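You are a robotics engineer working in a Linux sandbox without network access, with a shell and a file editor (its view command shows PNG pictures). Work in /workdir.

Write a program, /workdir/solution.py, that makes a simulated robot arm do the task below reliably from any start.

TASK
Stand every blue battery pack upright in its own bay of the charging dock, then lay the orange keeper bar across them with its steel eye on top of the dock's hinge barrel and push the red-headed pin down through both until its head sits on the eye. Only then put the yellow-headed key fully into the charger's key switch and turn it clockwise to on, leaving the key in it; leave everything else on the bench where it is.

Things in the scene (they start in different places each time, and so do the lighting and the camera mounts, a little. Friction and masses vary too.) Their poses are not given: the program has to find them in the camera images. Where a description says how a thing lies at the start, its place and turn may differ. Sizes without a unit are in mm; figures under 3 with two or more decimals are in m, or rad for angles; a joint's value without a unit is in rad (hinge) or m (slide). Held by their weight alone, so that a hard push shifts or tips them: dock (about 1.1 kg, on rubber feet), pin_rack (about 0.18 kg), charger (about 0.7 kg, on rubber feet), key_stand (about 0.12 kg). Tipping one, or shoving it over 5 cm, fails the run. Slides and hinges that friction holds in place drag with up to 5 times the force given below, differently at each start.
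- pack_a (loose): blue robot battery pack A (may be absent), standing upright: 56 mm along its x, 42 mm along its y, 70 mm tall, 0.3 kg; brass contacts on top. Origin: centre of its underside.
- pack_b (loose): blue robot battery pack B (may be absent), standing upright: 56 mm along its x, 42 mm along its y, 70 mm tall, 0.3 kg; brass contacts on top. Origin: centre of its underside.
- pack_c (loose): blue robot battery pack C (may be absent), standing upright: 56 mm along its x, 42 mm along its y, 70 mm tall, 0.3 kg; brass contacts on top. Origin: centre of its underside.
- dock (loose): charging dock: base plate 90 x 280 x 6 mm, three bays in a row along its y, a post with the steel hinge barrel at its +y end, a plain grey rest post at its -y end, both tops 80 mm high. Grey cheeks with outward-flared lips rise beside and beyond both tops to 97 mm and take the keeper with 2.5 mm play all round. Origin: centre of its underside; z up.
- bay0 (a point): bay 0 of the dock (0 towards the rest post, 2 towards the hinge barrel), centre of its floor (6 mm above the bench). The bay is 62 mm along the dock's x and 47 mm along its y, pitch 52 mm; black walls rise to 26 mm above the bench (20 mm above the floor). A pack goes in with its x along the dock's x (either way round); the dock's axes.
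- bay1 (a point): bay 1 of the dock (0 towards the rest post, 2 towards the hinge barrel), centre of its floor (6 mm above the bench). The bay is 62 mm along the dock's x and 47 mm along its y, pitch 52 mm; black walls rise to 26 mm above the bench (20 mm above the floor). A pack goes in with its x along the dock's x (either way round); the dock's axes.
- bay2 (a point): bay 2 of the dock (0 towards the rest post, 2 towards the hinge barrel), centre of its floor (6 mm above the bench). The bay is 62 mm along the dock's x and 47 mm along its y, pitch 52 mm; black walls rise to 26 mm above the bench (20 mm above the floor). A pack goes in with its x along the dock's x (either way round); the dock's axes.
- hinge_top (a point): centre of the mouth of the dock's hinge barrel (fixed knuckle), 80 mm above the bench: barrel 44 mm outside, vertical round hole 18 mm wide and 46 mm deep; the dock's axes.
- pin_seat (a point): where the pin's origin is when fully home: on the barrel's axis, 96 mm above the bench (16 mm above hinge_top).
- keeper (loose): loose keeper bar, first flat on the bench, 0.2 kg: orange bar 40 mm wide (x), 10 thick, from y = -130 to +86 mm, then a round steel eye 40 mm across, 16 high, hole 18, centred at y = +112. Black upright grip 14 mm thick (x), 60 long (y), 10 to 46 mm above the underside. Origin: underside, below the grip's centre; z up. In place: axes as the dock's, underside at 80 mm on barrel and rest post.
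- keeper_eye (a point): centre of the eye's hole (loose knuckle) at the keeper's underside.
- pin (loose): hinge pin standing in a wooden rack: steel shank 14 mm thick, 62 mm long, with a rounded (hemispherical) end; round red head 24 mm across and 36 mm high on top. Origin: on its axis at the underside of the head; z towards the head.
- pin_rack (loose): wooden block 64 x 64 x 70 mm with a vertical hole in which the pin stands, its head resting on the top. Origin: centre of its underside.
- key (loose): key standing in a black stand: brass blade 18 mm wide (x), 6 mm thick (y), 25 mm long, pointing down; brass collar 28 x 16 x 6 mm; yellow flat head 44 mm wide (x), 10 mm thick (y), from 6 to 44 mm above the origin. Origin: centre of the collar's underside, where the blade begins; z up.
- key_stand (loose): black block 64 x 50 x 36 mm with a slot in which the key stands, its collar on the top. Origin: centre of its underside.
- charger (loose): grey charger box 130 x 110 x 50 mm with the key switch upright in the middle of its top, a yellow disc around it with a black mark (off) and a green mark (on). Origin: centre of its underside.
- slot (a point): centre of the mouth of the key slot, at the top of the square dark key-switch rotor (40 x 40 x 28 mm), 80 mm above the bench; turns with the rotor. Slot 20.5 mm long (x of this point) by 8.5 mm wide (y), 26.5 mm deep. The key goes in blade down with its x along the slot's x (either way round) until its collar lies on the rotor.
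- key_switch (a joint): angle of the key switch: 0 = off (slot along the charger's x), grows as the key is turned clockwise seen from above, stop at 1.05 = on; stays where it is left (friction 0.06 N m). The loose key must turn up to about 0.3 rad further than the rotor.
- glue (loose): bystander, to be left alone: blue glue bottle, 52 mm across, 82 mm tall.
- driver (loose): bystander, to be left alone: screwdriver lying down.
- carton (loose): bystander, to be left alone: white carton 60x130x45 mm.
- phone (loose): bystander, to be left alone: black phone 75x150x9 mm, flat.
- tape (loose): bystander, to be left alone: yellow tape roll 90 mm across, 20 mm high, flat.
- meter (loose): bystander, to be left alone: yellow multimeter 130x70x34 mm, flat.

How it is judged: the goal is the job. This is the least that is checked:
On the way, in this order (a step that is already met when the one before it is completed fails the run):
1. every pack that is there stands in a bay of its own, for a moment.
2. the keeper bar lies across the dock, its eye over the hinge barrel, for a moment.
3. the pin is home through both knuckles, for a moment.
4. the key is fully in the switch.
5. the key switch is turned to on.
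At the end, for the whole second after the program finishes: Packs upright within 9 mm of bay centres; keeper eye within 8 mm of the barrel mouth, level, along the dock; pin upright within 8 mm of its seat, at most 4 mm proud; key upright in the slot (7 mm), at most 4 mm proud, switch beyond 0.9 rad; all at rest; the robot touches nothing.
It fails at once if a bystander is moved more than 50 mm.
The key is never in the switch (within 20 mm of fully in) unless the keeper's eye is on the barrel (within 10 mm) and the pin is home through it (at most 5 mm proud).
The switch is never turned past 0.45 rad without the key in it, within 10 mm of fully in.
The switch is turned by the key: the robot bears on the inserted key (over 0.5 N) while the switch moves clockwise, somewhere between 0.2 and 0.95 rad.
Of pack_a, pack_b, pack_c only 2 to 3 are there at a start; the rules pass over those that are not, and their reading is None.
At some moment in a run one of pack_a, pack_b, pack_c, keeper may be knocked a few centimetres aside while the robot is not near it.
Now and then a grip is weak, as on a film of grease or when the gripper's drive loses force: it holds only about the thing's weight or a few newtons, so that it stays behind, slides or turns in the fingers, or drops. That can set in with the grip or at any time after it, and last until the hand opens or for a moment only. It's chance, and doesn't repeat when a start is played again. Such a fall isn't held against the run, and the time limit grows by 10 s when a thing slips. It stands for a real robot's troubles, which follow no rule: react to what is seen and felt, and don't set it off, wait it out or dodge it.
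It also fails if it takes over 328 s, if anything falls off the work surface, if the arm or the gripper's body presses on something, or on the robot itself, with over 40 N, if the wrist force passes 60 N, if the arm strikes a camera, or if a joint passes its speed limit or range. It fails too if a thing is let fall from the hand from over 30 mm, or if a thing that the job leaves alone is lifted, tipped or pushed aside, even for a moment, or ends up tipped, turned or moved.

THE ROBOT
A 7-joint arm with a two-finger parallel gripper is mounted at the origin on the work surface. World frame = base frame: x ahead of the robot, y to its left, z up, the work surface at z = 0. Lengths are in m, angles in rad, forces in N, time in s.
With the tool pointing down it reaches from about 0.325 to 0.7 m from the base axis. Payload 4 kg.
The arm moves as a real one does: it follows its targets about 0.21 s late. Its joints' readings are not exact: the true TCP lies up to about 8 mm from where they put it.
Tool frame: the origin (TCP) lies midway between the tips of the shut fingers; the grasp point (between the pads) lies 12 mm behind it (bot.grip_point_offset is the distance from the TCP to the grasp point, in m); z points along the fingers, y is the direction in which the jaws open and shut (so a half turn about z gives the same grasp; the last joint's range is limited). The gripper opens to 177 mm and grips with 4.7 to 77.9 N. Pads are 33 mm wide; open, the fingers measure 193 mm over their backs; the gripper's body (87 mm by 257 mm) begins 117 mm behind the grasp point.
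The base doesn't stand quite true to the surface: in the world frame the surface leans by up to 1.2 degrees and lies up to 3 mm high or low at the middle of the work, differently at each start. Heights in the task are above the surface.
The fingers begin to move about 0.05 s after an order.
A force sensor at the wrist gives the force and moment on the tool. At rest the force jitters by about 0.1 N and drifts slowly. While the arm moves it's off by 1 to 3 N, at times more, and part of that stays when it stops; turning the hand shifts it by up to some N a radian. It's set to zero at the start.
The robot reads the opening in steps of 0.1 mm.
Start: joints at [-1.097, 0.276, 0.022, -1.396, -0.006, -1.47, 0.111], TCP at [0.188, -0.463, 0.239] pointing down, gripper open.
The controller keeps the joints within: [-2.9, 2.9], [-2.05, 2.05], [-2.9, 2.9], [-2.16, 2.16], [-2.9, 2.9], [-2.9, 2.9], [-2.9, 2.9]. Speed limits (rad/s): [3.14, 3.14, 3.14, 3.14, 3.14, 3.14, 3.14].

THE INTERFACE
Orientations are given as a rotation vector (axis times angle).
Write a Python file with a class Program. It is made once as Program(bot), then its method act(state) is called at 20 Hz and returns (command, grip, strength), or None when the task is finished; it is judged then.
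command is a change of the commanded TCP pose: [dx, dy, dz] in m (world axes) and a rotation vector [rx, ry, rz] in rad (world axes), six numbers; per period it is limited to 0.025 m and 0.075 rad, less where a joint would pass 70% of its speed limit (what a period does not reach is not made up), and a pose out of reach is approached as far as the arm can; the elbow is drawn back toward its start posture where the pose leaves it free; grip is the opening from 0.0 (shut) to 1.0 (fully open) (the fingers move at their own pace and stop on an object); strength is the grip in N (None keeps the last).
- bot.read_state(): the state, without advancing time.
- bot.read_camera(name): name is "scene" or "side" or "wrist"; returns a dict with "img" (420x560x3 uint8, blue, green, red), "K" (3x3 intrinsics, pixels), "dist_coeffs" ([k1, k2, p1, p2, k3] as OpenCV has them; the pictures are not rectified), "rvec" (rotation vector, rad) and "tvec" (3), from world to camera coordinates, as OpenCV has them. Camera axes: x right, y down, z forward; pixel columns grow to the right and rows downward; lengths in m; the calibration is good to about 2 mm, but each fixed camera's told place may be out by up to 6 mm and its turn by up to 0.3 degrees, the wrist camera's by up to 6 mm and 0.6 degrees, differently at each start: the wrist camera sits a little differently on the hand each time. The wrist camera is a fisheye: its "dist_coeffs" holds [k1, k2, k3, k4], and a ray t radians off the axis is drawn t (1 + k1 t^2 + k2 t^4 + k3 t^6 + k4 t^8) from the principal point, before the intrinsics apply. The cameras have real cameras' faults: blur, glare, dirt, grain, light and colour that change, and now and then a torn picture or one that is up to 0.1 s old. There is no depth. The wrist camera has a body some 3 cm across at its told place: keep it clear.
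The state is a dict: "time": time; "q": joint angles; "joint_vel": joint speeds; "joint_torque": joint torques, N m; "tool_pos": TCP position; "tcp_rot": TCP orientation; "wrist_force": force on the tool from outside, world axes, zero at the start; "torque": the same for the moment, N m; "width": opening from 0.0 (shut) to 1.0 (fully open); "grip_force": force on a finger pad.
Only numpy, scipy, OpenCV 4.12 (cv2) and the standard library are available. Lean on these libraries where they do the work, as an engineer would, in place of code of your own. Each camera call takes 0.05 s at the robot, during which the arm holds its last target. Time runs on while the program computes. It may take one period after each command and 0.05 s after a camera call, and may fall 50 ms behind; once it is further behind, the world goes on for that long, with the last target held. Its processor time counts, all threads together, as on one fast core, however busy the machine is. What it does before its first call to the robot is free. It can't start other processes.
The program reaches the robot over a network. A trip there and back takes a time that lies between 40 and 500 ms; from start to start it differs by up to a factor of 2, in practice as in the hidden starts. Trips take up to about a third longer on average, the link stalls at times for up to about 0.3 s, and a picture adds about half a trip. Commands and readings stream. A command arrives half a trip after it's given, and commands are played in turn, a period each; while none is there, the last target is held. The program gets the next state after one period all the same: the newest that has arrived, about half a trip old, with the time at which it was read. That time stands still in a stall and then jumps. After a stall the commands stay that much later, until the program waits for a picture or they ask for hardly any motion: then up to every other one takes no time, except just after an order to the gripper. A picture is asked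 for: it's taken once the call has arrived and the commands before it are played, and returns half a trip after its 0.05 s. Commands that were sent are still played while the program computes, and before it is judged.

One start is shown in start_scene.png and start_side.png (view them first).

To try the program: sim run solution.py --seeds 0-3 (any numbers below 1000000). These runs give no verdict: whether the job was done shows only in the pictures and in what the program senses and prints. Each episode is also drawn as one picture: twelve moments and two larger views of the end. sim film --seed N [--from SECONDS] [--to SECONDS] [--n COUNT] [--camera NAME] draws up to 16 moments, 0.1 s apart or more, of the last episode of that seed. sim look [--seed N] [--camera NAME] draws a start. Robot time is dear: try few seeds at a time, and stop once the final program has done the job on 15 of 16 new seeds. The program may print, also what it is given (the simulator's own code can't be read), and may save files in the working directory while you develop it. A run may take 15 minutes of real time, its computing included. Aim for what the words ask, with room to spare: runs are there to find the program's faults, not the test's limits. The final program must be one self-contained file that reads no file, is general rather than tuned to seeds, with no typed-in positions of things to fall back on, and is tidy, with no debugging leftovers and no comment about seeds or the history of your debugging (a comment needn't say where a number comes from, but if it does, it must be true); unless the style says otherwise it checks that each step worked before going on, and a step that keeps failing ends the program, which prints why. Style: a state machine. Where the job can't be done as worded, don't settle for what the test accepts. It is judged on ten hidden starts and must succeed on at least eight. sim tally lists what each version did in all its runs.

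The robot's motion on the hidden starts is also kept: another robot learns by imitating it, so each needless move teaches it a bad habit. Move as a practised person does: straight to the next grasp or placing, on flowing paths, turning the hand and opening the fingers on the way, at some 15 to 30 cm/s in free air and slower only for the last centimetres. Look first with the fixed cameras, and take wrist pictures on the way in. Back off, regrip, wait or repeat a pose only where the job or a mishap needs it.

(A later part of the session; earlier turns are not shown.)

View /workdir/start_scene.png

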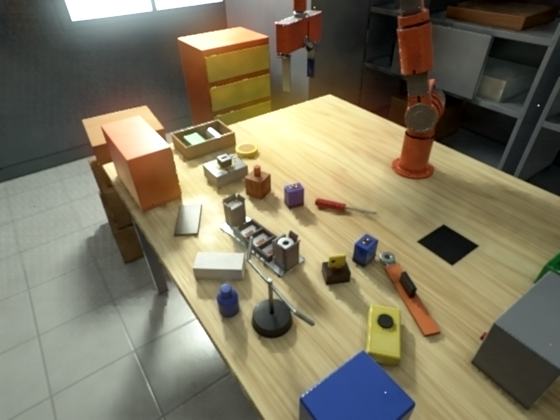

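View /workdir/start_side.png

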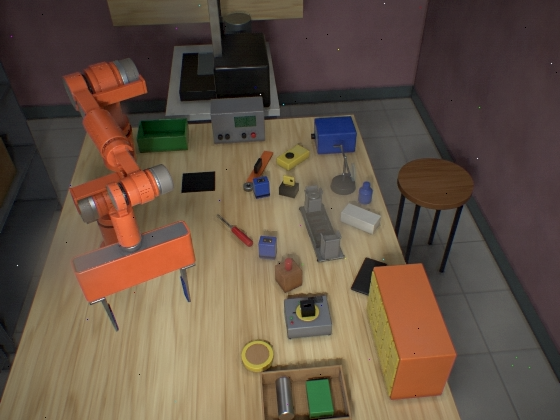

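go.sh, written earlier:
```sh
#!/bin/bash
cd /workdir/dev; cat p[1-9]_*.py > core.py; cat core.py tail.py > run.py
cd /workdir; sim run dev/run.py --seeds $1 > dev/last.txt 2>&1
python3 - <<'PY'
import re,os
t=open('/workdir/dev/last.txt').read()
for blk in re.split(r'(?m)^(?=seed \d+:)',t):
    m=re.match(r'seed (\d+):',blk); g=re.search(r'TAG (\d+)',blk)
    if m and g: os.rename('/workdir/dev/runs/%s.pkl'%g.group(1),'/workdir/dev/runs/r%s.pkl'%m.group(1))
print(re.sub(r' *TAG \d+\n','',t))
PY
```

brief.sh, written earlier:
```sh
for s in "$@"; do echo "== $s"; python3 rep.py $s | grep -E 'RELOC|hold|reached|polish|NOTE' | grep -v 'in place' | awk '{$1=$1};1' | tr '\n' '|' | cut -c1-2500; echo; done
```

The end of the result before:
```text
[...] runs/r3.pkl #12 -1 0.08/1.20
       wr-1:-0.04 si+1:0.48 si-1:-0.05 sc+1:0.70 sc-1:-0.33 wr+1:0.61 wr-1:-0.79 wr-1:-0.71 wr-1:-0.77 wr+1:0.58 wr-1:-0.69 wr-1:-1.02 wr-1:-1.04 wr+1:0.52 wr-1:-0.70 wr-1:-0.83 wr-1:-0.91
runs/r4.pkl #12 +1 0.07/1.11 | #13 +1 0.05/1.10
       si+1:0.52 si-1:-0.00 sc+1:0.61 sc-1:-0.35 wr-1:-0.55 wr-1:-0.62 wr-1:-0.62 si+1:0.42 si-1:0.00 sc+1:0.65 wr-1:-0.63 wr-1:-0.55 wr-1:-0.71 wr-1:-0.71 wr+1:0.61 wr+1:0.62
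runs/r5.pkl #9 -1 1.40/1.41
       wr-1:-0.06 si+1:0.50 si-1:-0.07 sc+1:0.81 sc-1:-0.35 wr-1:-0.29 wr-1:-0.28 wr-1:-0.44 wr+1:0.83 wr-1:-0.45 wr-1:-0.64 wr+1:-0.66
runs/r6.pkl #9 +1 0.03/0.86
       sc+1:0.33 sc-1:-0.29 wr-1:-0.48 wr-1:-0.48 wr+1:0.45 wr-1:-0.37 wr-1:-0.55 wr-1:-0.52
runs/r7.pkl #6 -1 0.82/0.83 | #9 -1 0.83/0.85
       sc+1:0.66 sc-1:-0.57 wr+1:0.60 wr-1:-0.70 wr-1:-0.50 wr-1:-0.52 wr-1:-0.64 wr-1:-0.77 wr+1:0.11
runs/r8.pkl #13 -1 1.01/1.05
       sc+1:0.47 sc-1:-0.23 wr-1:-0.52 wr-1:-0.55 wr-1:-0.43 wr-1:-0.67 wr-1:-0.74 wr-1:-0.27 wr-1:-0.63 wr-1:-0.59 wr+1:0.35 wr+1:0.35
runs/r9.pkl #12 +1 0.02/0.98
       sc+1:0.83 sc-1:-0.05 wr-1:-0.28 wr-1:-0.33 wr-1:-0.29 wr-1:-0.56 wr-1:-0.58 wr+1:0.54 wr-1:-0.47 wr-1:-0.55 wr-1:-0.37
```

```bash
cd /workdir/dev; cat > inj.py <<'E'
_P=Program
class Program(_P):
    KINDS=('pack','keeper','pin','key')
    def inject(s,c):
        if not hasattr(s,'done'): s.done=set(); s.left=0; s.rng=np.random.default_rng(); s.when=s.rng.integers(10,42)
        k=s.thing.kind if s.thing else ''
        if s.where=='carry' and k in s.KINDS and k not in s.done and s.since>=s.when:
            s.done.add(k); s.left=5; s.when=s.rng.integers(10,50); s.w=s.arm.width; s.out('INJECT',k,s.arm.aim[:3,3]*1000)
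        if s.left: s.left-=1; return c[0],(s.w+.006)/STROKE,c[2]
        return c
E
./go.sh 30-33 inj.py; bash brief.sh 30 31 32 33
```

```text
seed 30: ran (60.91 s, 4.11 s of it while the program computed)
  peaks (forces smoothed over 0.04 s; joint_speed as a share of its limit): {'wrist_N': 30.19, 'joint_speed': 0.4}
  printed:
      6.2 s: the grip on the pack gave way; setting it down
     10.7 s: the grip on the pack gave way; setting it down
     16.3 s: the pack slipped out of the fingers
     18.1 s: the pack is found again
     28.0 s: the pack is in place
     37.3 s: the pack is in place
     47.0 s: the pack is in place
     50.4 s: the keeper is not where it was
     51.7 s: the keeper is found again
     56.3 s: the keeper slipped out of the fingers
     58.2 s: the keeper is found again
    Giving up: the keeper lies so that the hand cannot take it
seed 31: ran (62.13 s, 8.55 s of it while the program computed)
  peaks (forces smoothed over 0.04 s; joint_speed as a share of its limit): {'wrist_N': 27.84, 'joint_speed': 0.49}
  printed:
      9.9 s: the pack has shifted in the fingers
     12.7 s: the pack caught 20 mm above its seat
     14.3 s: the pack has shifted in the fingers
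     18.1 s: the pack is in place
     26.0 s: the pack is in place
     33.8 s: the keeper slipped out of the fingers
     42.4 s: the keeper is found again
     51.3 s: the keeper is in place
     57.8 s: the pin slipped out of the fingers
     59.2 s: the pin is found again
    Giving up: the pin lies so that the hand cannot take it
seed 32: ran (64.8 s, 10.35 s of it while the program computed)
  peaks (forces smoothed over 0.04 s; joint_speed as a share of its limit): {'wrist_N': 46.18, 'joint_speed': 0.69}
  printed:
      9.2 s: the pack has shifted in the fingers
     14.6 s: the pack has shifted in the fingers
     17.1 s: the pack has shifted in the fingers
     20.2 s: the pack has shifted in the fingers
     22.6 s: the pack has shifted in the fingers
     33.6 s: the pack is found again
     43.8 s: the pack is in place
     55.1 s: the pack is found again
    Giving up: the step 'carry' keeps failing for the pack
seed 33: stopped at 35.13 s: the force at the wrist passed 60 N (35.13 s, 6.22 s of it while the program computed)
  peaks (forces smoothed over 0.04 s; joint_speed as a share of its limit): {'wrist_N': 60.18, 'joint_speed': 0.72}
  printed:
     11.1 s: the pack is in place
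     17.4 s: the pack slipped out of the fingers
     19.2 s: the pack is found again
     26.4 s: the fingers struck something on the way to the pack
     28.5 s: the pack is found again
seed 30 drawn, picture: /workdir/pics/film_43_30.png
seed 31 drawn, picture: /workdir/pics/film_43_31.png
seed 32 drawn, picture: /workdir/pics/film_43_32.png
seed 33 drawn, picture: /workdir/pics/film_43_33.png
4 run

== 30
6.2 NOTE the grip on the pack gave way; setting it down|10.7 NOTE the grip on the pack gave way; setting it down|16.3 NOTE the pack slipped out of the fingers|18.1 polish 0.10 [674.43 -31.3 -13.1 ] lean 5|18.1 polish 0.16 [671.47 13.3 -13.19] lean 9|18.1 polish 0.07 [670.9 85.55 -4.68] lean 8|18.1 polish 0.14 [ 439.78 -224.09 -7.36] lean 3|18.1 polish 0.70 [ 439.07 -177.98 -10.03] lean 1|18.1 polish 0.69 [ 439.55 -177.65 -10.9 ] lean 2|18.1 polish 0.69 [ 439.59 -177.65 -10.87] lean 2|18.1 polish 0.70 [ 439.63 -177.61 -10.91] lean 2|18.1 polish 0.49 [ 432.77 -182.29 -2.86] lean 3|18.1 polish 0.49 [ 432.93 -182.26 -2.67] lean 3|18.1 polish 0.46 [ 432.77 -181.06 -15.16] lean 5|18.1 polish 0.32 [ 437.15 -175.3 -16.11] lean 6|18.1 NOTE the pack is found again|25.6 hold False 0.6625698508514942 [-0.28 -0.56 0.46] [-0.73 -0.23 0.13] shift [-0.13 0.17 0.47]|27.4 reached 0.6|34.9 hold False 0.9474872094759524 [-0.54 -0.32 0.27] [-0.57 -0.54 0.03] shift [ 1.48 0.53 -0.44]|36.6 reached 0.8|44.6 hold False 0.8708789632419411 [-0.55 -0.08 0.66] [-0.86 -0.56 -0.01] shift [-0.35 -0.77 -0.48]|46.3 reached 0.8|50.4 NOTE the keeper is not where it was|51.7 polish 0.10 [672.24 26.63 64.01] lean 4|51.7 polish 0.63 [491.26 307.86 -5.35] lean 1|51.7 NOTE the keeper is found again|56.3 NOTE the keeper slipped out of the fingers|57.4 RELOC pack 0.34 0.3436314315027655 [0. 0.]|58.2 polish 0.09 [662.54 24.17 60.59] lean 3|58.2 polish -0.23 [488.72 314.51 -9.62] lean 2|58.2 polish 0.53 [541.17 237.65 -14.61] lean 2|58.2 polish 0.53 [541.26 237.56 -13.93] lean 2|58.2 polish 0.45 [548.76 238.01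 11.02] lean 14|58.2 polish 0.43 [544.27 225.84 7.58] lean 1|58.2 polish 0.43 [543.79 220.52 17.96] lean 5|58.2 polish 0.41 [544.53 224.41 9.58] lean 1|58.2 polish 0.30 [541.46 226.96 -4.56] lean 32|58.2 polish 0.55 [541.35 237.32 -13.16] lean 2|58.2 NOTE the keeper is found again|

== 31
9.9 polish 0.51 [620.21 27.89 29.69] lean 10|9.9 polish 0.56 [619.02 3.22 25.57] lean 11|9.9 polish 0.41 [618.95 -1.96 50.18] lean 30|9.9 polish 0.41 [618.92 -1.88 50.26] lean 30|9.9 polish 0.43 [619.61 21.65 48.7 ] lean 1|9.9 hold True 0.9072573951541634 [ 0.25 16.55 -21.57] [10.62 0.68 -3.68] shift [-0.51 6.32 26.29]|9.9 NOTE the pack has shifted in the fingers|11.6 hold False 0.8757670806188618 [ 0.03 -0.52 -0.35] [-0.4 -0.02 -0.02] shift [ 0.06 4.16 -1.71]|12.7 reached 19.8|12.7 NOTE the pack caught 20 mm above its seat|14.3 polish 0.59 [619.85 32.82 43.71] lean 14|14.3 polish 0.59 [619.85 32.83 43.69] lean 14|14.3 polish 0.59 [619.9 32.87 43.72] lean 15|14.3 polish 0.59 [619.87 32.82 43.69] lean 14|14.3 polish 0.49 [620.13 19.15 37.15] lean 1|14.3 hold True 0.903846798972509 [ 1.04 -14.09 3.56] [-14.39 -1.45 1.98] shift [-0.55 -0.93 -0.92]|14.3 NOTE the pack has shifted in the fingers|15.9 hold False 0.9003780964699956 [-0.06 -0.01 -0.05] [0.04 0.04 0.1 ] shift [ 0.23 -0.88 0.43]|17.6 reached 2.1|23.8 hold False 0.7301683062076592 [ 0.14 -0.45 -0.51] [ 0.49 -0.04 0.04] shift [-0.47 -0.56 0.15]|25.5 reached 0.3|33.8 NOTE the keeper slipped out of the fingers|35.1 polish 0.05 [617.69 19.5 71.23] lean 5|35.1 polish -0.23 [406.35 409.08 8.68] lean 2|35.1 polish 0.39 [510.45 45.4 23.73] lean 17|35.1 polish 0.01 [475.99 56.48 45.12] lean 19|35.1 polish 0.38 [509.67 53.37 19.38] lean 18|35.1 polish 0.05 [462.33 17.66 6.49] lean 3|35.1 polish 0.03 [478.73 3.41 52.25] lean 22|35.1 polish 0.39 [498.97 3.37 -6.73] lean 13|35.1 polish 0.35 [500.92 -2.7 2.67] lean 14|35.1 polish 0.33 [500.11 -4.86 3.75] lean 12|39.1 polish 0.07 [616.43 18.89 71.32] lean 2|39.1 polish -0.23 [398.57 410.1 -1.3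 ] lean 8|39.1 polish 0.37 [509.76 37.31 19.28] lean 5|39.1 polish 0.39 [508.73 40.03 22.19] lean 11|39.1 polish -0.03 [473.48 30.22 38.71] lean 19|39.1 polish 0.26 [507.02 80.8 -2.24] lean 11|39.1 polish 0.38 [509.18 39.39 22.84] lean 10|39.1 polish 0.34 [508.69 4.61 16.75] lean 10|39.1 polish 0.08 [471.4 35.93 28.06] lean 5|39.1 polish 0.31 [507.81 -42.56 18.46] lean 9|42.4 polish 0.14 [624.93 21.21 84.36] lean 5|42.4 polish -0.27 [400.19 405.23 -3.3 ] lean 4|42.4 polish 0.39 [603.94 -7.37 11.37] lean 8|42.4 polish 0.30 [591.68 2.34 -10.7 ] lean 25|42.4 polish 0.40 [569.42 34.21 -6. ] lean 3|42.4 polish 0.66 [565.29 36.45 5.3 ] lean 10|42.4 polish 0.40 [568.55 26.72 6.11] lean 8|42.4 polish 0.43 [568.83 35.53 6.73] lean 7|42.4 polish 0.45 [607.68 30.02 11.27] lean 29|42.4 pol

== 32
9.2 polish 0.52 [619.47 102.89 24.74] lean 25|9.2 polish 0.52 [619.34 102.93 24.84] lean 25|9.2 polish 0.43 [619.09 95.41 50.02] lean 45|9.2 polish 0.44 [618.46 104.91 49.3 ] lean 17|9.2 polish 0.44 [619.41 124.07 48.72] lean 1|9.2 hold True 0.7163388548235158 [ -1.89 -18.37 -26.42] [-25.38 1.36 0.32] shift [-3.53 -8.53 19.6 ]|9.2 NOTE the pack has shifted in the fingers|11.7 polish 0.44 [546.76 93.04 76.2 ] lean 15|11.7 polish 0.42 [548.35 140.72 79.97] lean 24|11.7 polish 0.41 [547.47 91.98 80.05] lean 14|11.7 polish 0.43 [550.17 142.44 97.06] lean 33|11.7 polish 0.41 [551.13 91.91 76.18] lean 15|11.7 hold False 0.48736639628413964 [ 0. 0. -0.] [0. 0. 0.] shift [-79.33 -19.19 -52.35]|14.6 polish 0.32 [480.8 164.15 34.87] lean 46|14.6 polish 0.47 [478.67 118.72 64.64] lean 43|14.6 polish 0.39 [479.9 110.16 58.02] lean 32|14.6 polish 0.38 [481.51 106.32 4.51] lean 10|14.6 polish 0.39 [477.56 86.81 40.1 ] lean 1|14.6 hold True 0.6131899270319708 [-1.24 31.24 24.89] [43.54 0.74 0.12] shift [-3.65 9.39 -9.89]|14.6 NOTE the pack has shifted in the fingers|17.1 polish 0.45 [498.33 122.74 99.06] lean 39|17.1 polish 0.46 [499.23 125.36 101.47] lean 40|17.1 polish 0.46 [499.33 125.34 101.45] lean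 40|17.1 polish 0.44 [501.22 118.6 88.74] lean 30|17.1 polish 0.43 [498.61 128.07 84.48] lean 34|17.1 hold True 0.5794498368969183 [1.14 7.08 8.47] [ 5.27 -0.96 0.25] shift [108.98 25.7 -51.15]|17.1 NOTE the pack has shifted in the fingers|20.2 polish 0.40 [474.07 129.02 29.2 ] lean 35|20.2 polish 0.41 [474.36 64.58 11.62] lean 32|20.2 polish 0.41 [474.8 143.06 39.45] lean 48|20.2 polish 0.45 [474.07 140.57 37.04] lean 45|20.2 polish 0.28 [473.17 103.14 39.05] lean 1|20.2 hold True 0.647738168344919 [ 1.05 39.73 2.32] [45.36 0.2 0.49] shift [-0.96 -2.16 22.05]|20.2 NOTE the pack has shifted in the fingers|22.6 polish 0.28 [465.21 146.5 74.05] lean 61|22.6 polish 0.27 [464.79 146.6 74.08] lean 61|22.6 polish 0.44 [466.87 80.9 58.18] lean 4|22.6 polish 0.45 [465.14 75.87 58.17] lean 9|22.6 polish 0.33 [466.41 117.8 59.6 ] lean 26|22.6 hold True 0.564390003029389 [ -1.15 -41.95 20.02] [-33.3 -0.24 0.08] shift [ 0.78 10.58 -34.99]|22.6 NOTE the pack has shifted in the fingers|25.5 polish 0.40 [469.77 124.89 21.15] lean 31|25.5 polish 0.40 [469.93 124.85 21.11] lean 31|25.5 polish 0.42 [471.04 103.97 18.29] lean 13|25.5 polish 0.42 [467.8 89.66 20.57] lean 0|25.5 polish 0.42 [468.85 91.23 28.77] lean 0|25.5 hold False 0.44869957777973885 [-0. -0. 0.] [0. 0. 0.] shift [6.56 1.8 

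== 33

Traceback (most recent call last):
  File "/workdir/dev/rep.py", line 5, in <module>
    d=pickle.load(open('runs/r%s.pkl'%sys.argv[1],'rb'))
                  ~~~~^^^^^^^^^^^^^^^^^^^^^^^^^^^^^^^^^
FileNotFoundError: [Errno 2] No such file or directory: 'runs/r33.pkl'
```

```bash
cd /workdir/dev; export OPENBLAS_NUM_THREADS=1; python3 rep.py 30 | cut -c1-150 | grep -v polish; python3 sig.py 30 5.0 8 ;python3 sig.py 30 10.0 11.2
```

```text
   1.1 >> survey  w=177.0
   1.8 >> approach pack w=177.0
   4.2 look#3 hand:0.65 charger:0.89 rotor:0.99 rack:0.95 pin:0.90 pack:0.96
   4.2 >> grasp pack w=80.0
   5.8 >> carry pack w=55.8
   6.2 NOTE the grip on the pack gave way; setting it down
   6.2 >> regrip pack w=55.8
   7.5 >> approach pack w=55.8
   8.8 look#4 hand:0.79 charger:0.97 rotor:0.94 rack:0.98 pin:0.93 pack:0.89
   8.8 >> grasp pack w=80.0
  10.3 >> carry pack w=55.8
  10.7 NOTE the grip on the pack gave way; setting it down
  10.7 >> regrip pack w=55.8
  11.9 >> approach pack w=55.8
  13.3 look#5 hand:0.83 charger:0.99 rotor:0.96 rack:1.00 pin:0.96 pack:0.87
  13.3 >> grasp pack w=80.0
  14.8 >> carry pack w=55.8
  15.3 INJECT pack [ 462.9  -185.32  100.7 ]
  16.3 NOTE the pack slipped out of the fingers
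  16.3 >> search pack w=7.5
  17.3 look#6 hand:0.82 charger:0.99 dock:0.84
  18.1 NOTE the pack is found again
  18.1 >> approach pack w=80.0
  22.1 look#9 hand:0.83 dock:0.90 stand:1.00 pack:0.98 pack:0.96
  22.1 >> grasp pack w=80.0
  23.6 >> carry pack w=55.8
  25.0 >> align pack w=55.8
  25.6 look#10 hand:0.83 dock:0.90 pack:0.93
  25.6 hold False 0.6625698508514942 [-0.28 -0.56  0.46] [-0.73 -0.23  0.13] shift [-0.13  0.17  0.47]
  25.6 >> insert pack w=55.8
  27.4 reached 0.6
  27.4 >> release pack w=55.8
  28.0 look#11 hand:0.79 dock:0.83 pack:1.00
  28.0 NOTE the pack is in place
  28.0 >> approach pack w=72.0
  30.6 look#12 hand:0.80 dock:0.87 stand:0.96 key:0.72 pack:0.97 pack:0.95 pack:0.98
  30.6 >> grasp pack w=80.0
  32.1 >> carry pack w=55.8
  34.3 >> align pack w=55.8
  34.9 look#13 hand:0.80 dock:0.81 pack:0.87
  34.9 hold False 0.9474872094759524 [-0.54 -0.32  0.27] [-0.57 -0.54  0.03] shift [ 1.48  0.53 -0.44]
  34.9 >> insert pack w=55.8
  36.6 reached 0.8
  36.6 >> release pack w=56.0
  37.3 look#14 hand:0.82 dock:0.82 pack:0.95
  37.3 NOTE the pack is in place
  37.3 >> approach pack w=72.0
  40.2 look#15 hand:0.79 charger:0.97 rotor:0.88 rack:0.98 pin:0.93 pack:0.82
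  40.2 >> grasp pack w=80.0
  41.8 >> carry pack w=55.8
  44.0 >> align pack w=55.8
  44.6 look#16 hand:0.79 dock:0.87 pack:1.00
  44.6 hold False 0.8708789632419411 [-0.55 -0.08  0.66] [-0.86 -0.56 -0.01] shift [-0.35 -0.77 -0.48]
  44.6 >> insert pack w=55.8
  46.3 reached 0.8
  46.3 >> release pack w=55.8
  47.0 look#17 hand:0.83 dock:0.91
  47.0 NOTE the pack is in place
  47.0 >> approach keeper w=72.0
  50.4 look#18 hand:0.79 keeper:0.50 stand:0.57 key:0.75
  50.4 NOTE the keeper is not where it was
  50.8 look#19 hand:0.80 stand:0.60 key:0.67
  51.7 NOTE the keeper is found again
  53.1 look#22 hand:0.79 keeper:0.94 stand:0.65 key:0.77
  53.1 >> grasp keeper w=38.0
  54.6 >> carry keeper w=13.9
  55.4 INJECT keeper [545.94 220.36 123.25]
  56.3 NOTE the keeper slipped out of the fingers
  56.3 >> search keeper w=0.5
  57.4 RELOC pack 0.34 0.3436314315027655 [0. 0.]
  57.4 look#23 hand:0.83 dock:0.58 stand:0.53 key:0.56 pack:0.57 pack:0.34 pack:1.00
  58.2 NOTE the keeper is found again
  58.2 >>  keeper w=38.0
5.05 grasp [ 441.6 -210.0   58.2] err [-0.0  0.1 39.1] yaw -2.108 -2.112 F [ 1.6  1.2 -0.4] Mz 0.032 w 80.0 g 0.0
5.10 grasp [ 441.8 -209.6   52.4] err [ 0.2  0.4 33.2] yaw -2.109 -2.112 F [ 1.5  0.8 -0.6] Mz 0.035 w 80.0 g 0.0
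5.15 grasp [ 441.9 -209.5   46.4] err [ 0.2  0.5 27.3] yaw -2.109 -2.112 F [ 0.7  0.7 -0.9] Mz 0.030 w 80.0 g 0.0
5.20 grasp [ 441.8 -209.6   40.7] err [ 0.2  0.5 21.5] yaw -2.110 -2.112 F [ 1.0  1.2 -1.0] Mz 0.035 w 80.0 g 0.0
5.24 grasp [ 441.7 -209.7   36.2] err [ 0.1  0.3 17.0] yaw -2.110 -2.112 F [ 0.8  0.5 -0.8] Mz 0.027 w 80.0 g 0.0
5.30 grasp [ 441.6 -210.0   30.7] err [-0.1  0.1 11.6] yaw -2.111 -2.112 F [ 1.2  0.5 -1.5] Mz 0.038 w 80.0 g 0.0
5.35 grasp [ 441.4 -210.4   27.1] err [-0.3 -0.4  7.9] yaw -2.113 -2.112 F [ 0.9  0.1 -1.8] Mz 0.032 w 80.0 g 0.0
5.40 grasp [ 441.3 -210.5   24.4] err [-0.3 -0.5  5.2] yaw -2.113 -2.112 F [ 1.6  0.2 -1.1] Mz 0.033 w 80.0 g 0.0
5.45 grasp [ 441.5 -210.4   22.6] err [-0.2 -0.4  3.4] yaw -2.113 -2.112 F [ 2.0  0.5 -0.6] Mz 0.034 w 80.0 g 0.0
5.50 grasp [ 441.6 -210.4   21.4] err [-0.0 -0.3  2.3] yaw -2.113 -2.112 F [ 1.5  0.7 -1.0] Mz 0.036 w 79.7 g 0.0
5.55 grasp [ 441.7 -210.3   20.7] err [ 0.1 -0.3  1.5] yaw -2.113 -2.112 F [ 1.3  0.7 -1.0] Mz 0.033 w 74.5 g 0.0
5.60 grasp [ 441.8 -210.3   20.3] err [ 0.2 -0.2  1.1] yaw -2.112 -2.112 F [ 1.0  0.5 -0.7] Mz 0.027 w 66.2 g 0.0
5.65 grasp [ 442.7 -210.5   20.1] err [ 1.1 -0.5  1.0] yaw -2.111 -2.112 F [ 3.7 -1.0 -0.2] Mz 0.042 w 56.8 g 0.3
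5.70 grasp [ 442.6 -210.5   20.1] err [ 0.9 -0.4  1.0] yaw -2.111 -2.112 F [1.5 0.6 4.0] Mz 0.032 w 55.8 g 25.0
5.75 grasp [ 442.6 -210.5   20.1] err [ 0.9 -0.4  0.9] yaw -2.111 -2.112 F [2.6 0.1 4.5] Mz 0.023 w 55.8 g 25.0
5.80 carry [ 442.6 -210.5   20.1] err [ 1.0 -0.3  0.7] yaw -2.111 -2.112 F [ 2.7 -0.1  5.3] Mz 0.023 w 55.8 g 25.0
5.84 carry [ 442.6 -210.5   20.1] err [ 1.0 -0.3 -0.1] yaw -2.111 -2.112 F [ 2.8 -0.3  6.3] Mz 0.022 w 55.8 g 25.0
5.90 carry [ 442.0 -210.2   19.5] err [ 0.4 -0.0 -2.8] yaw -2.110 -2.112 F [ 2.4 -0.1  0.5] Mz 0.043 w 55.8 g 14.7
5.95 carry [ 441.9 -210.2   19.4] err [ 0.4  0.0 -6.8] yaw -2.110 -2.112 F [ 2.5 -0.0  1.3] Mz 0.032 w 55.8 g 13.4
6.00 carry [ 441.7 -210.1   19.2] err [  0.2   0.1 -11.4] yaw -2.110 -2.112 F [ 2.5 -0.2  1.2] Mz 0.041 w 55.8 g 13.2
6.05 carry [ 441.6 -210.0   19.0] err [ -0.0   0.1 -14.9] yaw -2.111 -2.112 F [ 2.6 -0.4  1.1] Mz 0.037 w 55.8 g 13.2
6.09 carry [ 441.5 -209.9   19.0] err [ -0.2   0.2 -16.8] yaw -2.111 -2.112 F [ 2.4 -0.5  1.1] Mz 0.036 w 55.8 g 13.2
6.14 carry [ 441.3 -209.9   18.9] err [ -0.3   0.2 -16.9] yaw -2.111 -2.112 F [ 2.5 -0.3  1.2] Mz 0.038 w 55.8 g 13.2
6.19 regri [ 441.2 -209.8   18.9] err [ -0.4   0.3 -16.0] yaw -2.111 -2.112 F [ 2.4 -0.2  0.7] Mz 0.042 w 55.8 g 13.2
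6.25 regri [ 441.0 -209.8   18.9] err [ -0.5   0.4 -14.2] yaw -2.111 -2.112 F [ 2.6 -0.6 -1.3] Mz 0.028 w 55.8 g 13.2
6.30 regri [ 440.2 -209.3   19.1] err [ -1.3   0.8 -12.0] yaw -2.111 -2.112 F [ 1.6  0.1 -2.5] Mz 0.034 w 55.8 g 13.2
6.35 regri [ 439.6 -209.1   19.9] err [-1.9  1.0 -9.2] yaw -2.112 -2.112 F [ 1.8 -0.1 -2.9] Mz 0.043 w 55.8 g 13.2
6.40 regri [ 439.5 -209.2   22.2] err [-2.0  0.9 -4.9] yaw -2.112 -2.112 F [ 1.6  1.0 -2.9] Mz 0.047 w 55.8 g 13.2
6.45 regri [ 439.4 -209.2   25.3] err [-2.0  0.9 -0.3] yaw -2.112 -2.112 F [ 1.1  0.9 -2.3] Mz 0.042 w 55.8 g 13.2
6.49 regri [ 439.5 -209.2   27.6] err [-1.9  0.9  2.9] yaw -2.112 -2.112 F [ 0.9  1.1 -3.0] Mz 0.039 w 55.8 g 15.0
6.55 regri [ 440.1 -209.4   30.3] err [-1.4  0.7  6.5] yaw -2.112 -2.112 F [ 1.4  0.9 -3.1] Mz 0.035 w 55.8 g 15.0
6.60 regri [ 440.7 -209.7   31.7] err [-0.8  0.4  8.8] yaw -2.112 -2.112 F [ 1.4  0.7 -3.1] Mz 0.032 w 55.8 g 15.0
6.65 regri [ 441.1 -209.8   32.1] err [-0.5  0.3 10.1] yaw -2.112 -2.112 F [ 1.2  0.3 -3.3] Mz 0.033 w 55.8 g 15.0
6.70 regri [ 441.1 -209.8   32.1] err [-0.4  0.3 11.0] yaw -2.112 -2.112 F [ 1.2  0.4 -3.9] Mz 0.033 w 55.8 g 15.0
6.74 regri [ 441.1 -209.8   32.1] err [-0.5  0.3 12.0] yaw -2.112 -2.112 F [ 1.2  0.3 -3.3] Mz 0.032 w 55.8 g 15.0
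6.80 regri [ 441.3 -209.9   32.1] err [-0.3  0.2 12.8] yaw -2.112 -2.112 F [ 0.5  0.6 -2.7] Mz 0.023 w 55.8 g 15.0
6.84 regri [ 442.3 -210.3   31.7] err [ 0.7 -0.2 12.5] yaw -2.112 -2.112 F [ 1.2  0.3 -2.9] Mz 0.030 w 55.8 g 15.0
6.89 regri [ 443.6 -210.8   30.5] err [ 2.1 -0.7 11.3] yaw -2.112 -2.112 F [ 1.4  0.3 -3.5] Mz 0.033 w 55.8 g 15.0
6.95 regri [ 444.3 -210.9   28.8] err [ 2.8 -0.8  9.6] yaw -2.112 -2.112 F [ 1.5  0.4 -3.0] Mz 0.035 w 55.8 g 15.0
7.00 regri [ 443.7 -210.7   27.2] err [ 2.1 -0.6  8.1] yaw -2.112 -2.112 F [ 1.1  0.6 -3.2] Mz 0.035 w 55.8 g 15.0
7.05 regri [ 442.9 -210.5   25.7] err [ 1.4 -0.3  6.6] yaw -2.112 -2.112 F [ 1.1  0.8 -3.6] Mz 0.032 w 55.8 g 15.0
7.10 regri [ 442.7 -210.4   25.3] err [ 1.2 -0.3  6.1] yaw -2.112 -2.112 F [1.6 1.2 6.5] Mz 0.028 w 55.8 g 15.0
7.15 regri [ 442.8 -210.4   25.2] err [ 1.3 -0.3  0.0] yaw -2.112 -2.112 F [-0.3  1.5 16.8] Mz 0.016 w 55.8 g 15.0
7.20 regri [ 442.9 -210.4   25.0] err [ 1.4 -0.3 -0.2] yaw -2.112 -2.112 F [-1.1  2.5 20.7] Mz 0.030 w 55.8 g 15.0
7.24 regri [ 442.9 -210.4   25.0] err [ 1.4 -0.3 -0.2] yaw -2.112 -2.112 F [-2.0  2.9 24.0] Mz -0.002 w 55.8 g 15.0
7.30 regri [ 442.9 -210.5   24.9] err [ 1.4 -0.4 -0.2] yaw -2.111 -2.112 F [-3.2  3.3 26.6] Mz -0.045 w 55.8 g 15.0
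7.34 regri [ 442.9 -210.5   24.9] err [ 1.4 -0.4 -0.2] yaw -2.111 -2.112 F [-3.4  3.7 28.1] Mz -0.033 w 55.8 g 15.0
7.39 regri [ 442.9 -210.5   24.9] err [ 1.4 -0.4 -0.3] yaw -2.111 -2.112 F [-3.5  3.8 29.3] Mz -0.050 w 55.8 g 15.0
7.45 appro [ 442.9 -210.5   24.9] err [ 1.4 -0.4 -0.4] yaw -2.111 -2.112 F [-3.5  3.7 30.0] Mz -0.050 w 55.8 g 15.0
7.50 appro [ 442.9 -210.5   24.9] err [ 1.5 -0.4 -1.2] yaw -2.111 -2.112 F [-2.8  3.4 29.2] Mz -0.050 w 55.8 g 20.0
7.54 appro [ 443.5 -210.1   23.1] err [ 2.2 -0.1 -4.9] yaw -2.111 -2.112 F [ 1.9  1.3 -3.8] Mz 0.034 w 59.0 g 0.0
7.60 appro [ 443.0 -210.0   23.6] err [ 1.8 -0.1 -7.9] yaw -2.111 -2.112 F [0.8 0.5 1.9] Mz 0.027 w 68.1 g 0.0
7.64 appro [ 442.4 -209.8   22.9] err [  1.3   0.0 -13.7] yaw -2.111 -2.112 F [ 1.2  1.3 -2.5] Mz 0.044 w 74.7 g 0.0
7.70 appro [ 441.3 -209.9   23.3] err [  0.4  -0.1 -20.1] yaw -2.112 -2.112 F [ 1.3  0.3 -0.6] Mz 0.036 w 78.5 g 0.0
7.75 appro [ 440.3 -209.9   23.2] err [ -0.6  -0.1 -27.9] yaw -2.113 -2.112 F [ 0.8  0.8 -1.0] Mz 0.027 w 79.5 g 0.0
7.80 appro [ 439.6 -209.9   23.2] err [ -1.2  -0.1 -35.7] yaw -2.113 -2.112 F [ 1.6  0.4 -1.1] Mz 0.032 w 79.8 g 0.0
7.85 appro [ 439.4 -209.7   23.3] err [ -1.4   0.1 -42.3] yaw -2.113 -2.112 F [ 1.3  0.6 -0.4] Mz 0.033 w 80.0 g 0.0
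7.89 appro [ 439.5 -209.7   23.4] err [ -1.3   0.1 -47.4] yaw -2.112 -2.112 F [ 1.4  0.5 -0.9] Mz 0.039 w 80.0 g 0.0
7.95 appro [ 439.6 -209.5   24.3] err [ -1.2   0.3 -50.1] yaw -2.112 -2.112 F [ 1.0  0.9 -1.0] Mz 0.047 w 80.0 g 0.0
8.00 appro [ 439.7 -209.5   26.1] err [ -1.1   0.3 -50.1] yaw -2.112 -2.112 F [ 0.8  0.7 -1.4] Mz 0.041 w 80.0 g 0.0
10.03 grasp [ 440.0 -208.9   20.6] err [ 0.1 -0.4  1.8] yaw -2.108 -2.109 F [ 1.0  0.4 -1.2] Mz 0.033 w 75.6 g 0.0
10.07 grasp [ 440.1 -209.0   20.0] err [ 0.2 -0.5  1.3] yaw -2.108 -2.109 F [ 1.3  0.7 -1.0] Mz 0.036 w 67.7 g 0.0
10.12 grasp [ 441.3 -209.5   19.7] err [ 1.3 -1.0  1.0] yaw -2.108 -2.109 F [ 0.7 -0.5  0.3] Mz 0.046 w 58.4 g 0.1
10.17 grasp [ 442.1 -209.7   19.7] err [ 2.1 -1.3  1.0] yaw -2.108 -2.109 F [ 2.2 -0.3 -0.6] Mz 0.034 w 55.8 g 24.9
10.22 grasp [ 442.0 -209.7   19.7] err [ 2.1 -1.2  1.0] yaw -2.107 -2.109 F [2.0 0.1 1.8] Mz 0.044 w 55.8 g 24.9
10.28 carry [ 442.0 -209.7   19.7] err [ 2.2 -1.2  0.8] yaw -2.107 -2.109 F [2.2 0.0 2.6] Mz 0.043 w 55.8 g 24.9
10.32 carry [ 442.0 -209.7   19.7] err [ 2.2 -1.2 -0.1] yaw -2.107 -2.109 F [ 2.4 -0.2  3.3] Mz 0.045 w 55.8 g 24.9
10.38 carry [ 441.7 -209.4   19.3] err [ 1.9 -0.8 -2.6] yaw -2.106 -2.109 F [ 2.7 -0.6 -0.1] Mz 0.037 w 55.8 g 9.2
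10.43 carry [ 441.7 -209.2   19.2] err [ 1.9 -0.7 -6.6] yaw -2.105 -2.109 F [ 2.4 -0.5  0.1] Mz 0.040 w 55.8 g 7.5
10.47 carry [ 441.7 -209.2   19.1] err [  1.8  -0.6 -11.0] yaw -2.105 -2.109 F [ 2.1 -0.3  0.3] Mz 0.046 w 55.8 g 7.3
10.53 carry [ 441.5 -209.0   19.0] err [  1.5  -0.5 -14.5] yaw -2.105 -2.109 F [ 2.4 -0.2  0.2] Mz 0.043 w 55.8 g 7.3
10.57 carry [ 441.2 -208.8   19.0] err [  1.2  -0.4 -16.4] yaw -2.105 -2.109 F [ 2.0 -0.2  0.2] Mz 0.038 w 55.8 g 7.3
10.62 carry [ 440.9 -208.7   19.0] err [  1.0  -0.3 -16.4] yaw -2.105 -2.109 F [ 2.3 -0.3  0.1] Mz 0.041 w 55.8 g 7.3
10.67 regri [ 440.7 -208.6   18.9] err [  0.7  -0.1 -15.6] yaw -2.106 -2.109 F [ 1.9 -0.2 -0.2] Mz 0.035 w 55.8 g 7.3
10.72 regri [ 440.2 -208.4   18.9] err [  0.3   0.1 -13.8] yaw -2.107 -2.109 F [ 1.7 -0.1 -1.2] Mz 0.033 w 55.8 g 7.3
10.77 regri [ 439.2 -208.0   18.9] err [ -0.6   0.4 -11.8] yaw -2.107 -2.109 F [ 2.2 -0.4 -2.2] Mz 0.034 w 55.8 g 7.3
10.82 regri [ 437.4 -207.4   19.1] err [-2.3  1.0 -9.6] yaw -2.107 -2.109 F [ 1.4 -0.2 -2.3] Mz 0.044 w 55.8 g 7.3
10.87 regri [ 436.3 -207.1   20.5] err [-3.4  1.3 -6.2] yaw -2.108 -2.109 F [ 0.9  0.8 -2.1] Mz 0.043 w 55.8 g 7.3
10.93 regri [ 436.3 -207.2   23.9] err [-3.5  1.3 -1.3] yaw -2.108 -2.109 F [ 0.9  0.3 -1.9] Mz 0.028 w 55.8 g 7.3
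10.97 regri [ 436.4 -207.1   26.8] err [-3.4  1.3  2.5] yaw -2.108 -2.109 F [ 1.1  0.1 -3.5] Mz 0.016 w 55.8 g 15.0
11.02 regri [ 436.9 -207.3   28.9] err [-2.9  1.2  5.5] yaw -2.108 -2.109 F [ 1.7  0.5 -3.2] Mz 0.041 w 55.8 g 15.0
11.07 regri [ 437.9 -207.6   30.9] err [-1.9  0.9  8.4] yaw -2.108 -2.109 F [ 1.1  0.5 -2.6] Mz 0.039 w 55.8 g 15.0
11.12 regri [ 438.6 -207.9   31.5] err [-1.2  0.6  9.9] yaw -2.108 -2.109 F [ 0.8  0.4 -3.3] Mz 0.027 w 55.8 g 15.0
11.17 regri [ 439.0 -208.0   31.5] err [-0.9  0.5 10.8] yaw -2.108 -2.109 F [ 1.1  0.5 -3.0] Mz 0.024 w 55.8 g 15.0
```

```bash
cd /workdir/dev; export OPENBLAS_NUM_THREADS=1; cat > weak.py <<'E'
from lib import *
for s in sys.argv[1:]:
    d=pickle.load(open('runs/r%s.pkl'%s,'rb')); L=d['log']; i=8
    while i<len(L)-1:
        l=L[i]; st=min(x['cmd'][2] for x in L[i-8:i+1] if x['cmd'])
        if l['where'] in('carry','align','insert','turn') and l['grip_force']<.8*st and L[i+1]['grip_force']<.8*st:
            print(s,l['kind'],l['where'],'%.2f'%l['time']); 
            for nm,f in (('g',lambda x:x['grip_force']),('cmd',lambda x:x['cmd'][2] if x['cmd'] else 0),('w',lambda x:x['width']*177),('Fz',lambda x:x['wrist_force'][2]),('z',lambda x:x['tool_pos'][2]*1000)): print('   %3s'%nm,' '.join('%5.1f'%f(x) for x in L[i-6:i+26]))
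            i+=40
        i+=1
E
python3 weak.py 1 2 3 4 5 6 7 8 9 15 30 31 32
```

```text
4 keeper carry 26.32
     g   0.0   0.0  35.0  35.0  35.0  35.0  12.5   8.4   8.2   8.1   8.1   8.1   8.1   8.1   8.1   8.1   8.1  15.0  15.0  15.0  15.0  15.0  15.0  15.0  15.0  15.0  15.0  15.0  15.0  15.0  15.0  15.0
   cmd  35.0  35.0  35.0  35.0  35.0  35.0  35.0  35.0  35.0  35.0  35.0  35.0  15.0  15.0  15.0  15.0  15.0  15.0  15.0  15.0  15.0  15.0  15.0  15.0  15.0  15.0  15.0  15.0  15.0  15.0  15.0  20.0
     w  27.1  18.0  13.9  13.9  13.9  13.9  13.9  14.0  14.0  14.0  14.0  14.0  14.0  14.0  14.0  14.0  14.0  13.9  13.9  13.9  13.9  13.9  13.9  13.9  13.9  13.9  13.9  13.9  13.9  13.9  13.9  13.9
    Fz   0.2  -0.2   2.3   2.9   3.7   4.7   1.0   0.6   0.7   0.6   0.6   0.6   0.3  -1.0  -0.5  -1.7  -1.3  -1.2  -1.2  -1.0  -1.3  -1.8  -1.4  -1.6  -0.7  -0.9  -1.4  -1.9  -2.1   0.8  10.9  17.9
     z  20.2  19.9  19.8  19.8  19.8  19.7  19.5  19.2  19.0  18.9  18.8  18.8  18.8  18.8  19.2  21.1  24.1  26.6  29.1  30.9  31.6  31.6  31.7  31.6  31.5  30.6  29.1  27.3  25.7  24.6  24.4  24.3
15 pack carry 14.34
     g   0.0   0.0  25.2  25.0  25.0  25.0  19.0  11.1  10.1  10.0  10.0  10.0  10.0  10.0  10.0  10.0  25.0  15.1  15.0  15.0  15.0  15.0  15.0  15.0  15.0  15.0  15.0  15.0  15.0  15.0  15.0  15.0
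   cmd  25.0  25.0  25.0  25.0  25.0  25.0  25.0  25.0  25.0  25.0  25.0  25.0  25.0  15.0  15.0  15.0  15.0  15.0  15.0  15.0  15.0  15.0  15.0  15.0  15.0  15.0  15.0  15.0  15.0  15.0  15.0  15.0
     w  73.3  64.6  55.8  55.7  55.7  55.7  55.8  55.8  55.8  55.8  55.8  55.8  55.8  55.8  55.8  55.8  55.7  55.8  55.8  55.8  55.8  55.8  55.8  55.8  55.8  55.8  55.8  55.8  55.8  55.8  55.8  55.8
    Fz  -0.4  -0.5   3.1   1.9   2.4   3.4   1.2   0.5   0.7   0.7   0.8   0.3   0.0   0.0  -2.5  -2.2  -2.3  -1.4  -2.0  -1.8  -1.7  -2.0  -2.9  -2.5  -2.2  -1.8  -2.0  -1.5  -1.5  -2.3  -2.3  -2.1
     z  26.9  26.5  26.2  26.2  26.2  26.2  26.1  25.8  25.7  25.6  25.6  25.6  25.6  25.6  26.2  28.4  33.0  36.7  41.3  44.1  45.6  46.0  45.9  46.0  45.9  45.1  43.2  40.9  38.6  36.4  34.9  33.0
30 pack carry 5.90
     g   0.0   0.3  25.0  25.0  25.0  25.0  14.7  13.4  13.2  13.2  13.2  13.2  13.2  13.2  13.2  13.2  13.2  13.2  15.0  15.0  15.0  15.0  15.0  15.0  15.0  15.0  15.0  15.0  15.0  15.0  15.0  15.0
   cmd  25.0  25.0  25.0  25.0  25.0  25.0  25.0  25.0  25.0  25.0  25.0  25.0  15.0  15.0  15.0  15.0  15.0  15.0  15.0  15.0  15.0  15.0  15.0  15.0  15.0  15.0  15.0  15.0  15.0  15.0  15.0  15.0
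     w  66.2  56.8  55.8  55.8  55.8  55.8  55.8  55.8  55.8  55.8  55.8  55.8  55.8  55.8  55.8  55.8  55.8  55.8  55.8  55.8  55.8  55.8  55.8  55.8  55.8  55.8  55.8  55.8  55.8  55.8  55.8  55.8
    Fz  -0.7  -0.2   4.0   4.5   5.3   6.3   0.5   1.3   1.2   1.1   1.1   1.2   0.7  -1.3  -2.5  -2.9  -2.9  -2.3  -3.0  -3.1  -3.1  -3.3  -3.9  -3.3  -2.7  -2.9  -3.5  -3.0  -3.2  -3.6   6.5  16.8
     z  20.3  20.1  20.1  20.1  20.1  20.1  19.5  19.4  19.2  19.0  19.0  18.9  18.9  18.9  19.1  19.9  22.2  25.3  27.6  30.3  31.7  32.1  32.1  32.1  32.1  31.7  30.5  28.8  27.2  25.7  25.3  25.2
30 pack carry 10.38
     g   0.0   0.1  24.9  24.9  24.9  24.9   9.2   7.5   7.3   7.3   7.3   7.3   7.3   7.3   7.3   7.3   7.3   7.3  15.0  15.0  15.0  15.0  15.0  15.0  15.0  15.0  15.0  15.0  15.0  15.0  15.0  15.0
   cmd  25.0  25.0  25.0  25.0  25.0  25.0  25.0  25.0  25.0  25.0  25.0  25.0  15.0  15.0  15.0  15.0  15.0  15.0  15.0  15.0  15.0  15.0  15.0  15.0  15.0  15.0  15.0  15.0  15.0  15.0  15.0  15.0
     w  67.7  58.4  55.8  55.8  55.8  55.8  55.8  55.8  55.8  55.8  55.8  55.8  55.8  55.8  55.8  55.8  55.8  55.8  55.8  55.8  55.8  55.8  55.8  55.8  55.8  55.8  55.8  55.8  55.8  55.8  55.8  55.8
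    Fz  -1.0   0.3  -0.6   1.8   2.6   3.3  -0.1   0.1   0.3   0.2   0.2   0.1  -0.2  -1.2  -2.2  -2.3  -2.1  -1.9  -3.5  -3.2  -2.6  -3.3  -3.0  -3.4  -3.6  -2.5  -3.6  -2.8  -2.8  -3.4   2.1  16.3
     z  20.0  19.7  19.7  19.7  19.7  19.7  19.3  19.2  19.1  19.0  19.0  19.0  18.9  18.9  18.9  19.1  20.5  23.9  26.8  28.9  30.9  31.5  31.5  31.5  31.4  31.1  30.0  28.5  26.9  25.4  24.5  24.4
30 pack carry 15.71
     g  24.9  24.9  24.9  24.9  24.9  24.9   0.0   0.0   0.0   0.0   0.0   0.0   0.0   0.0   0.0   0.0   0.0   0.0   0.0   0.0   0.0   0.0   0.0   0.0   0.0   0.0   0.0   0.0   0.0   0.0   0.0   0.0
   cmd  25.0  25.0  25.0  25.0  25.0  25.0  25.0  25.0  25.0  25.0  25.0  25.0  25.0  25.0  25.0  25.0  25.0  25.0  25.0  25.0  25.0  25.0  25.0  25.0  25.0  25.0  25.0  25.0  25.0  25.0  25.0  25.0
     w  55.8  55.8  55.8  55.8  55.8  55.8  56.5  59.9  61.2  61.6  61.8  61.1  56.3  46.5  37.0  28.9  17.3   7.5   2.6   0.9   0.5   0.5   0.5   0.5   1.3   7.2  15.8  25.3  35.1  45.0  80.0  80.0
    Fz  -5.2  -6.4  -4.1  -3.6  -3.4  -3.7  -1.0  -0.6   0.1   0.1  -0.7  -0.1  -0.6  -1.0  -1.6  -0.5  -0.2  -0.9  -0.1   0.6  -0.2  -1.7  -0.7  -1.0  -0.7  -1.5  -0.7  -0.3  -0.5  -0.4  -0.5  -0.5
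     z  20.6  26.0  33.1  40.9  47.8  57.9  66.5  75.1  82.6  88.8  94.2  98.9 101.3 103.4 104.5 105.1 105.6 105.8 106.0 106.1 106.1 106.1 106.0 106.0 105.9 105.7 105.7 105.7 105.6 105.5 105.3 105.3
30 keeper carry 55.77
     g  35.0  35.0  35.0  35.0  35.0  35.0   0.0   0.0   0.0   0.0   0.0   0.0   0.0   0.0   0.0   0.0   0.0   0.0   0.0   0.0   0.0   0.0   0.0   0.0   0.0   0.0   0.0   0.0   0.0
   cmd  35.0  35.0  35.0  35.0  35.0  35.0  35.0  35.0  35.0  35.0  35.0  35.0  35.0  35.0  35.0  35.0  35.0  35.0  35.0  35.0  35.0  35.0  35.0  35.0  35.0  35.0  35.0  35.0   0.0
     w  13.9  13.9  13.9  13.9  13.9  13.9  17.2  18.8  18.9  19.8  19.8  15.6   7.5   2.6   1.1   0.5   0.5   0.5   0.5   0.5   0.5   0.5   0.5   0.5   3.8  11.4  18.9  30.0  35.3
    Fz  -2.1  -1.8  -2.8  -2.9  -1.3  -0.3  -0.1  -0.6  -0.2  -0.6  -0.9   0.8   0.3  -0.3  -0.5  -0.2  -0.7  -1.6  -0.6  -1.3  -0.8  -1.2  -0.7  -0.4  -0.2  -0.5  -0.5  -0.5  -1.0
     z  51.0  60.6  68.6  78.2  88.7  96.9 104.0 108.9 109.7 116.6 119.5 122.1 123.3 124.0 124.4 124.5 124.5 124.5 124.5 124.6 124.6 124.5 124.5 124.6 124.6 124.5 124.4 124.1 123.8
31 pack carry 8.53
     g  24.9  24.9  24.9  24.9  24.9  24.9   3.5   0.0   0.2   0.6   0.3   0.7  24.3  24.4  24.4  24.4  24.4  24.8  24.8  24.8  24.8  24.8  24.8  24.8  24.7  24.6  24.5  24.5  24.5  24.5  24.5  24.5
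   cmd  25.0  25.0  25.0  25.0  25.0  25.0  25.0  25.0  25.0  25.0  25.0  25.0  25.0  25.0  25.0  25.0  25.0  25.0  25.0  25.0  25.0  25.0  25.0  25.0  25.0  25.0  25.0  25.0  25.0  25.0  25.0  25.0
     w  56.0  56.0  56.0  56.0  56.0  56.0  56.2  60.1  61.3  61.8  61.9  61.2  58.8  58.8  58.8  58.8  58.8  57.7  57.7  57.7  57.7  57.7  57.7  57.7  57.7  57.7  57.7  57.7  57.7  57.7  57.7  57.7
    Fz  -3.1  -3.8  -4.6  -4.3  -3.6  -3.8  -2.9   0.8  -2.8  -0.4   0.0   1.4  10.1  18.6  19.8  19.8  19.8  26.3  26.4  26.4  26.4  25.8  25.2  23.2  17.9   7.5  -2.7  -5.0  -4.5  -4.3  -3.4  -3.5
     z  83.8  83.9  84.0  84.0  84.0  83.9  83.9  84.6  84.7  84.1  83.4  82.2  81.6  81.4  81.3  81.3  81.3  77.6  77.6  77.6  77.6  77.6  77.6  77.7  78.0  78.4  78.9  80.5  82.4  85.9  89.3  92.2
31 keeper carry 33.07
     g  35.0  35.0  35.0  35.0  35.0  35.0   0.0   0.0   0.0   0.0   0.0   0.0   0.0   0.0   0.0   0.0   0.0   0.0   0.0   0.0   0.0   0.0   0.0   0.0   0.0   0.0   0.0   0.0   0.0   0.0   0.0   0.0
   cmd  35.0  35.0  35.0  35.0  35.0  35.0  35.0  35.0  35.0  35.0  35.0  35.0  35.0  35.0  35.0  35.0  35.0  35.0  35.0  35.0  35.0  35.0  35.0  35.0  35.0  35.0  35.0  35.0  35.0  35.0  35.0  35.0
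     w  13.9  13.9  13.9  13.9  13.9  13.9  14.6  17.6  19.1  19.6  19.8  19.6  13.1   6.4   1.8   0.8   0.5   0.5   0.5   1.9   7.2  15.8  27.0  34.1  36.6  37.5  37.8  37.9  38.0  38.0  38.0  38.0
    Fz  -2.2  -2.5  -1.2  -1.4  -2.2  -2.4  -0.8  -0.3  -1.7  -0.9  -0.7  -0.5  -0.4  -0.0  -0.4   0.1  -0.5  -0.6  -0.1  -0.1   0.0  -0.3  -0.1   0.1  -0.2  -0.0  -0.2  -0.1  -0.3  -0.2  -0.3  -0.3
     z 142.2 142.2 142.2 142.2 142.1 142.1 142.1 142.3 142.2 141.7 140.6 139.5 137.6 136.1 134.1 132.9 129.9 129.8 129.7 129.7 129.6 129.6 129.6 129.6 129.6 129.6 129.6 129.6 129.5 129.5 129.5 129.5
31 pin carry 57.07
     g  20.0  20.0  20.0  20.0  20.0  20.0   5.6   0.0   0.0   0.0   0.0   0.0   0.0   0.0   0.0   0.0   0.0   0.0   0.0   0.0   0.0   0.0   0.0   0.0   0.0   0.0   0.0   0.0   0.0
   cmd  20.0  20.0  20.0  20.0  20.0  20.0  20.0  20.0  20.0  20.0  20.0  20.0  20.0  20.0  20.0  20.0  20.0  20.0  20.0  20.0  20.0  20.0  20.0  20.0  20.0  20.0  20.0  20.0   0.0
     w  23.4  23.4  23.4  23.4  23.4  23.4  23.8  27.2  28.8  29.2  29.3  28.7  22.6  14.1   6.6   2.3   0.8   0.5   0.5   0.5   1.9   7.2  17.4  25.3  36.7  44.0  46.3  47.5  47.8
    Fz  -1.8  -1.8  -0.6  -2.2  -1.2  -2.0  -1.7  -1.0   0.5   0.3   0.2  -0.6  -0.2   0.3   0.3  -0.4  -0.3  -0.3  -0.3  -0.2  -0.1  -0.2  -0.2   0.0   0.0   0.0  -0.2  -0.1  -0.1
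     z 197.3 198.5 199.0 199.1 199.2 199.2 199.2 199.3 199.4 199.1 198.5 197.1 195.8 194.8 193.5 191.6 189.8 186.2 186.1 186.0 186.0 186.0 185.9 185.9 185.9 185.9 185.9 185.8 185.8
32 pack carry 7.78
     g  25.0  25.0  25.0  25.0  25.0  25.0   0.0   0.0   0.0   0.0   4.9  21.1  25.4  27.9  27.9  27.9  27.9  27.9  27.9  27.9  27.5  27.2  26.5  25.6  24.4  24.1  24.1  24.1  24.1  24.1  24.1  24.1
   cmd  25.0  25.0  25.0  25.0  25.0  25.0  25.0  25.0  25.0  25.0  25.0  25.0  25.0  25.0  25.0  25.0  25.0  25.0  25.0  25.0  25.0  25.0  25.0  25.0  25.0  25.0  25.0  25.0  25.0  25.0  25.0  25.0
     w  55.8  55.8  55.8  55.8  55.8  55.8  58.0  60.5  61.3  61.6  61.8  59.7  58.7  57.8  57.8  57.8  57.8  57.8  57.8  57.8  57.8  57.8  57.8  57.8  57.8  57.8  57.8  57.8  57.8  57.8  57.8  57.8
    Fz  -3.3  -3.7  -5.1  -4.2  -3.7  -3.2   0.4   1.8   0.4   0.3   0.3  10.1  15.4  31.0  31.0  31.1  31.1  31.1  31.3  30.9  28.1  25.7  19.5  11.5   0.6  -5.4  -6.2  -4.7  -2.3  -4.6  -3.7  -3.7
     z 114.4 114.9 115.3 115.3 115.0 114.0 111.9 109.0 105.4  99.4  94.5  88.1  86.5  82.4  82.4  82.4  82.4  82.4  82.4  82.4  82.4  82.5  82.6  82.9  83.5  84.5  89.2  97.0 105.6 113.4 120.0 125.4
```

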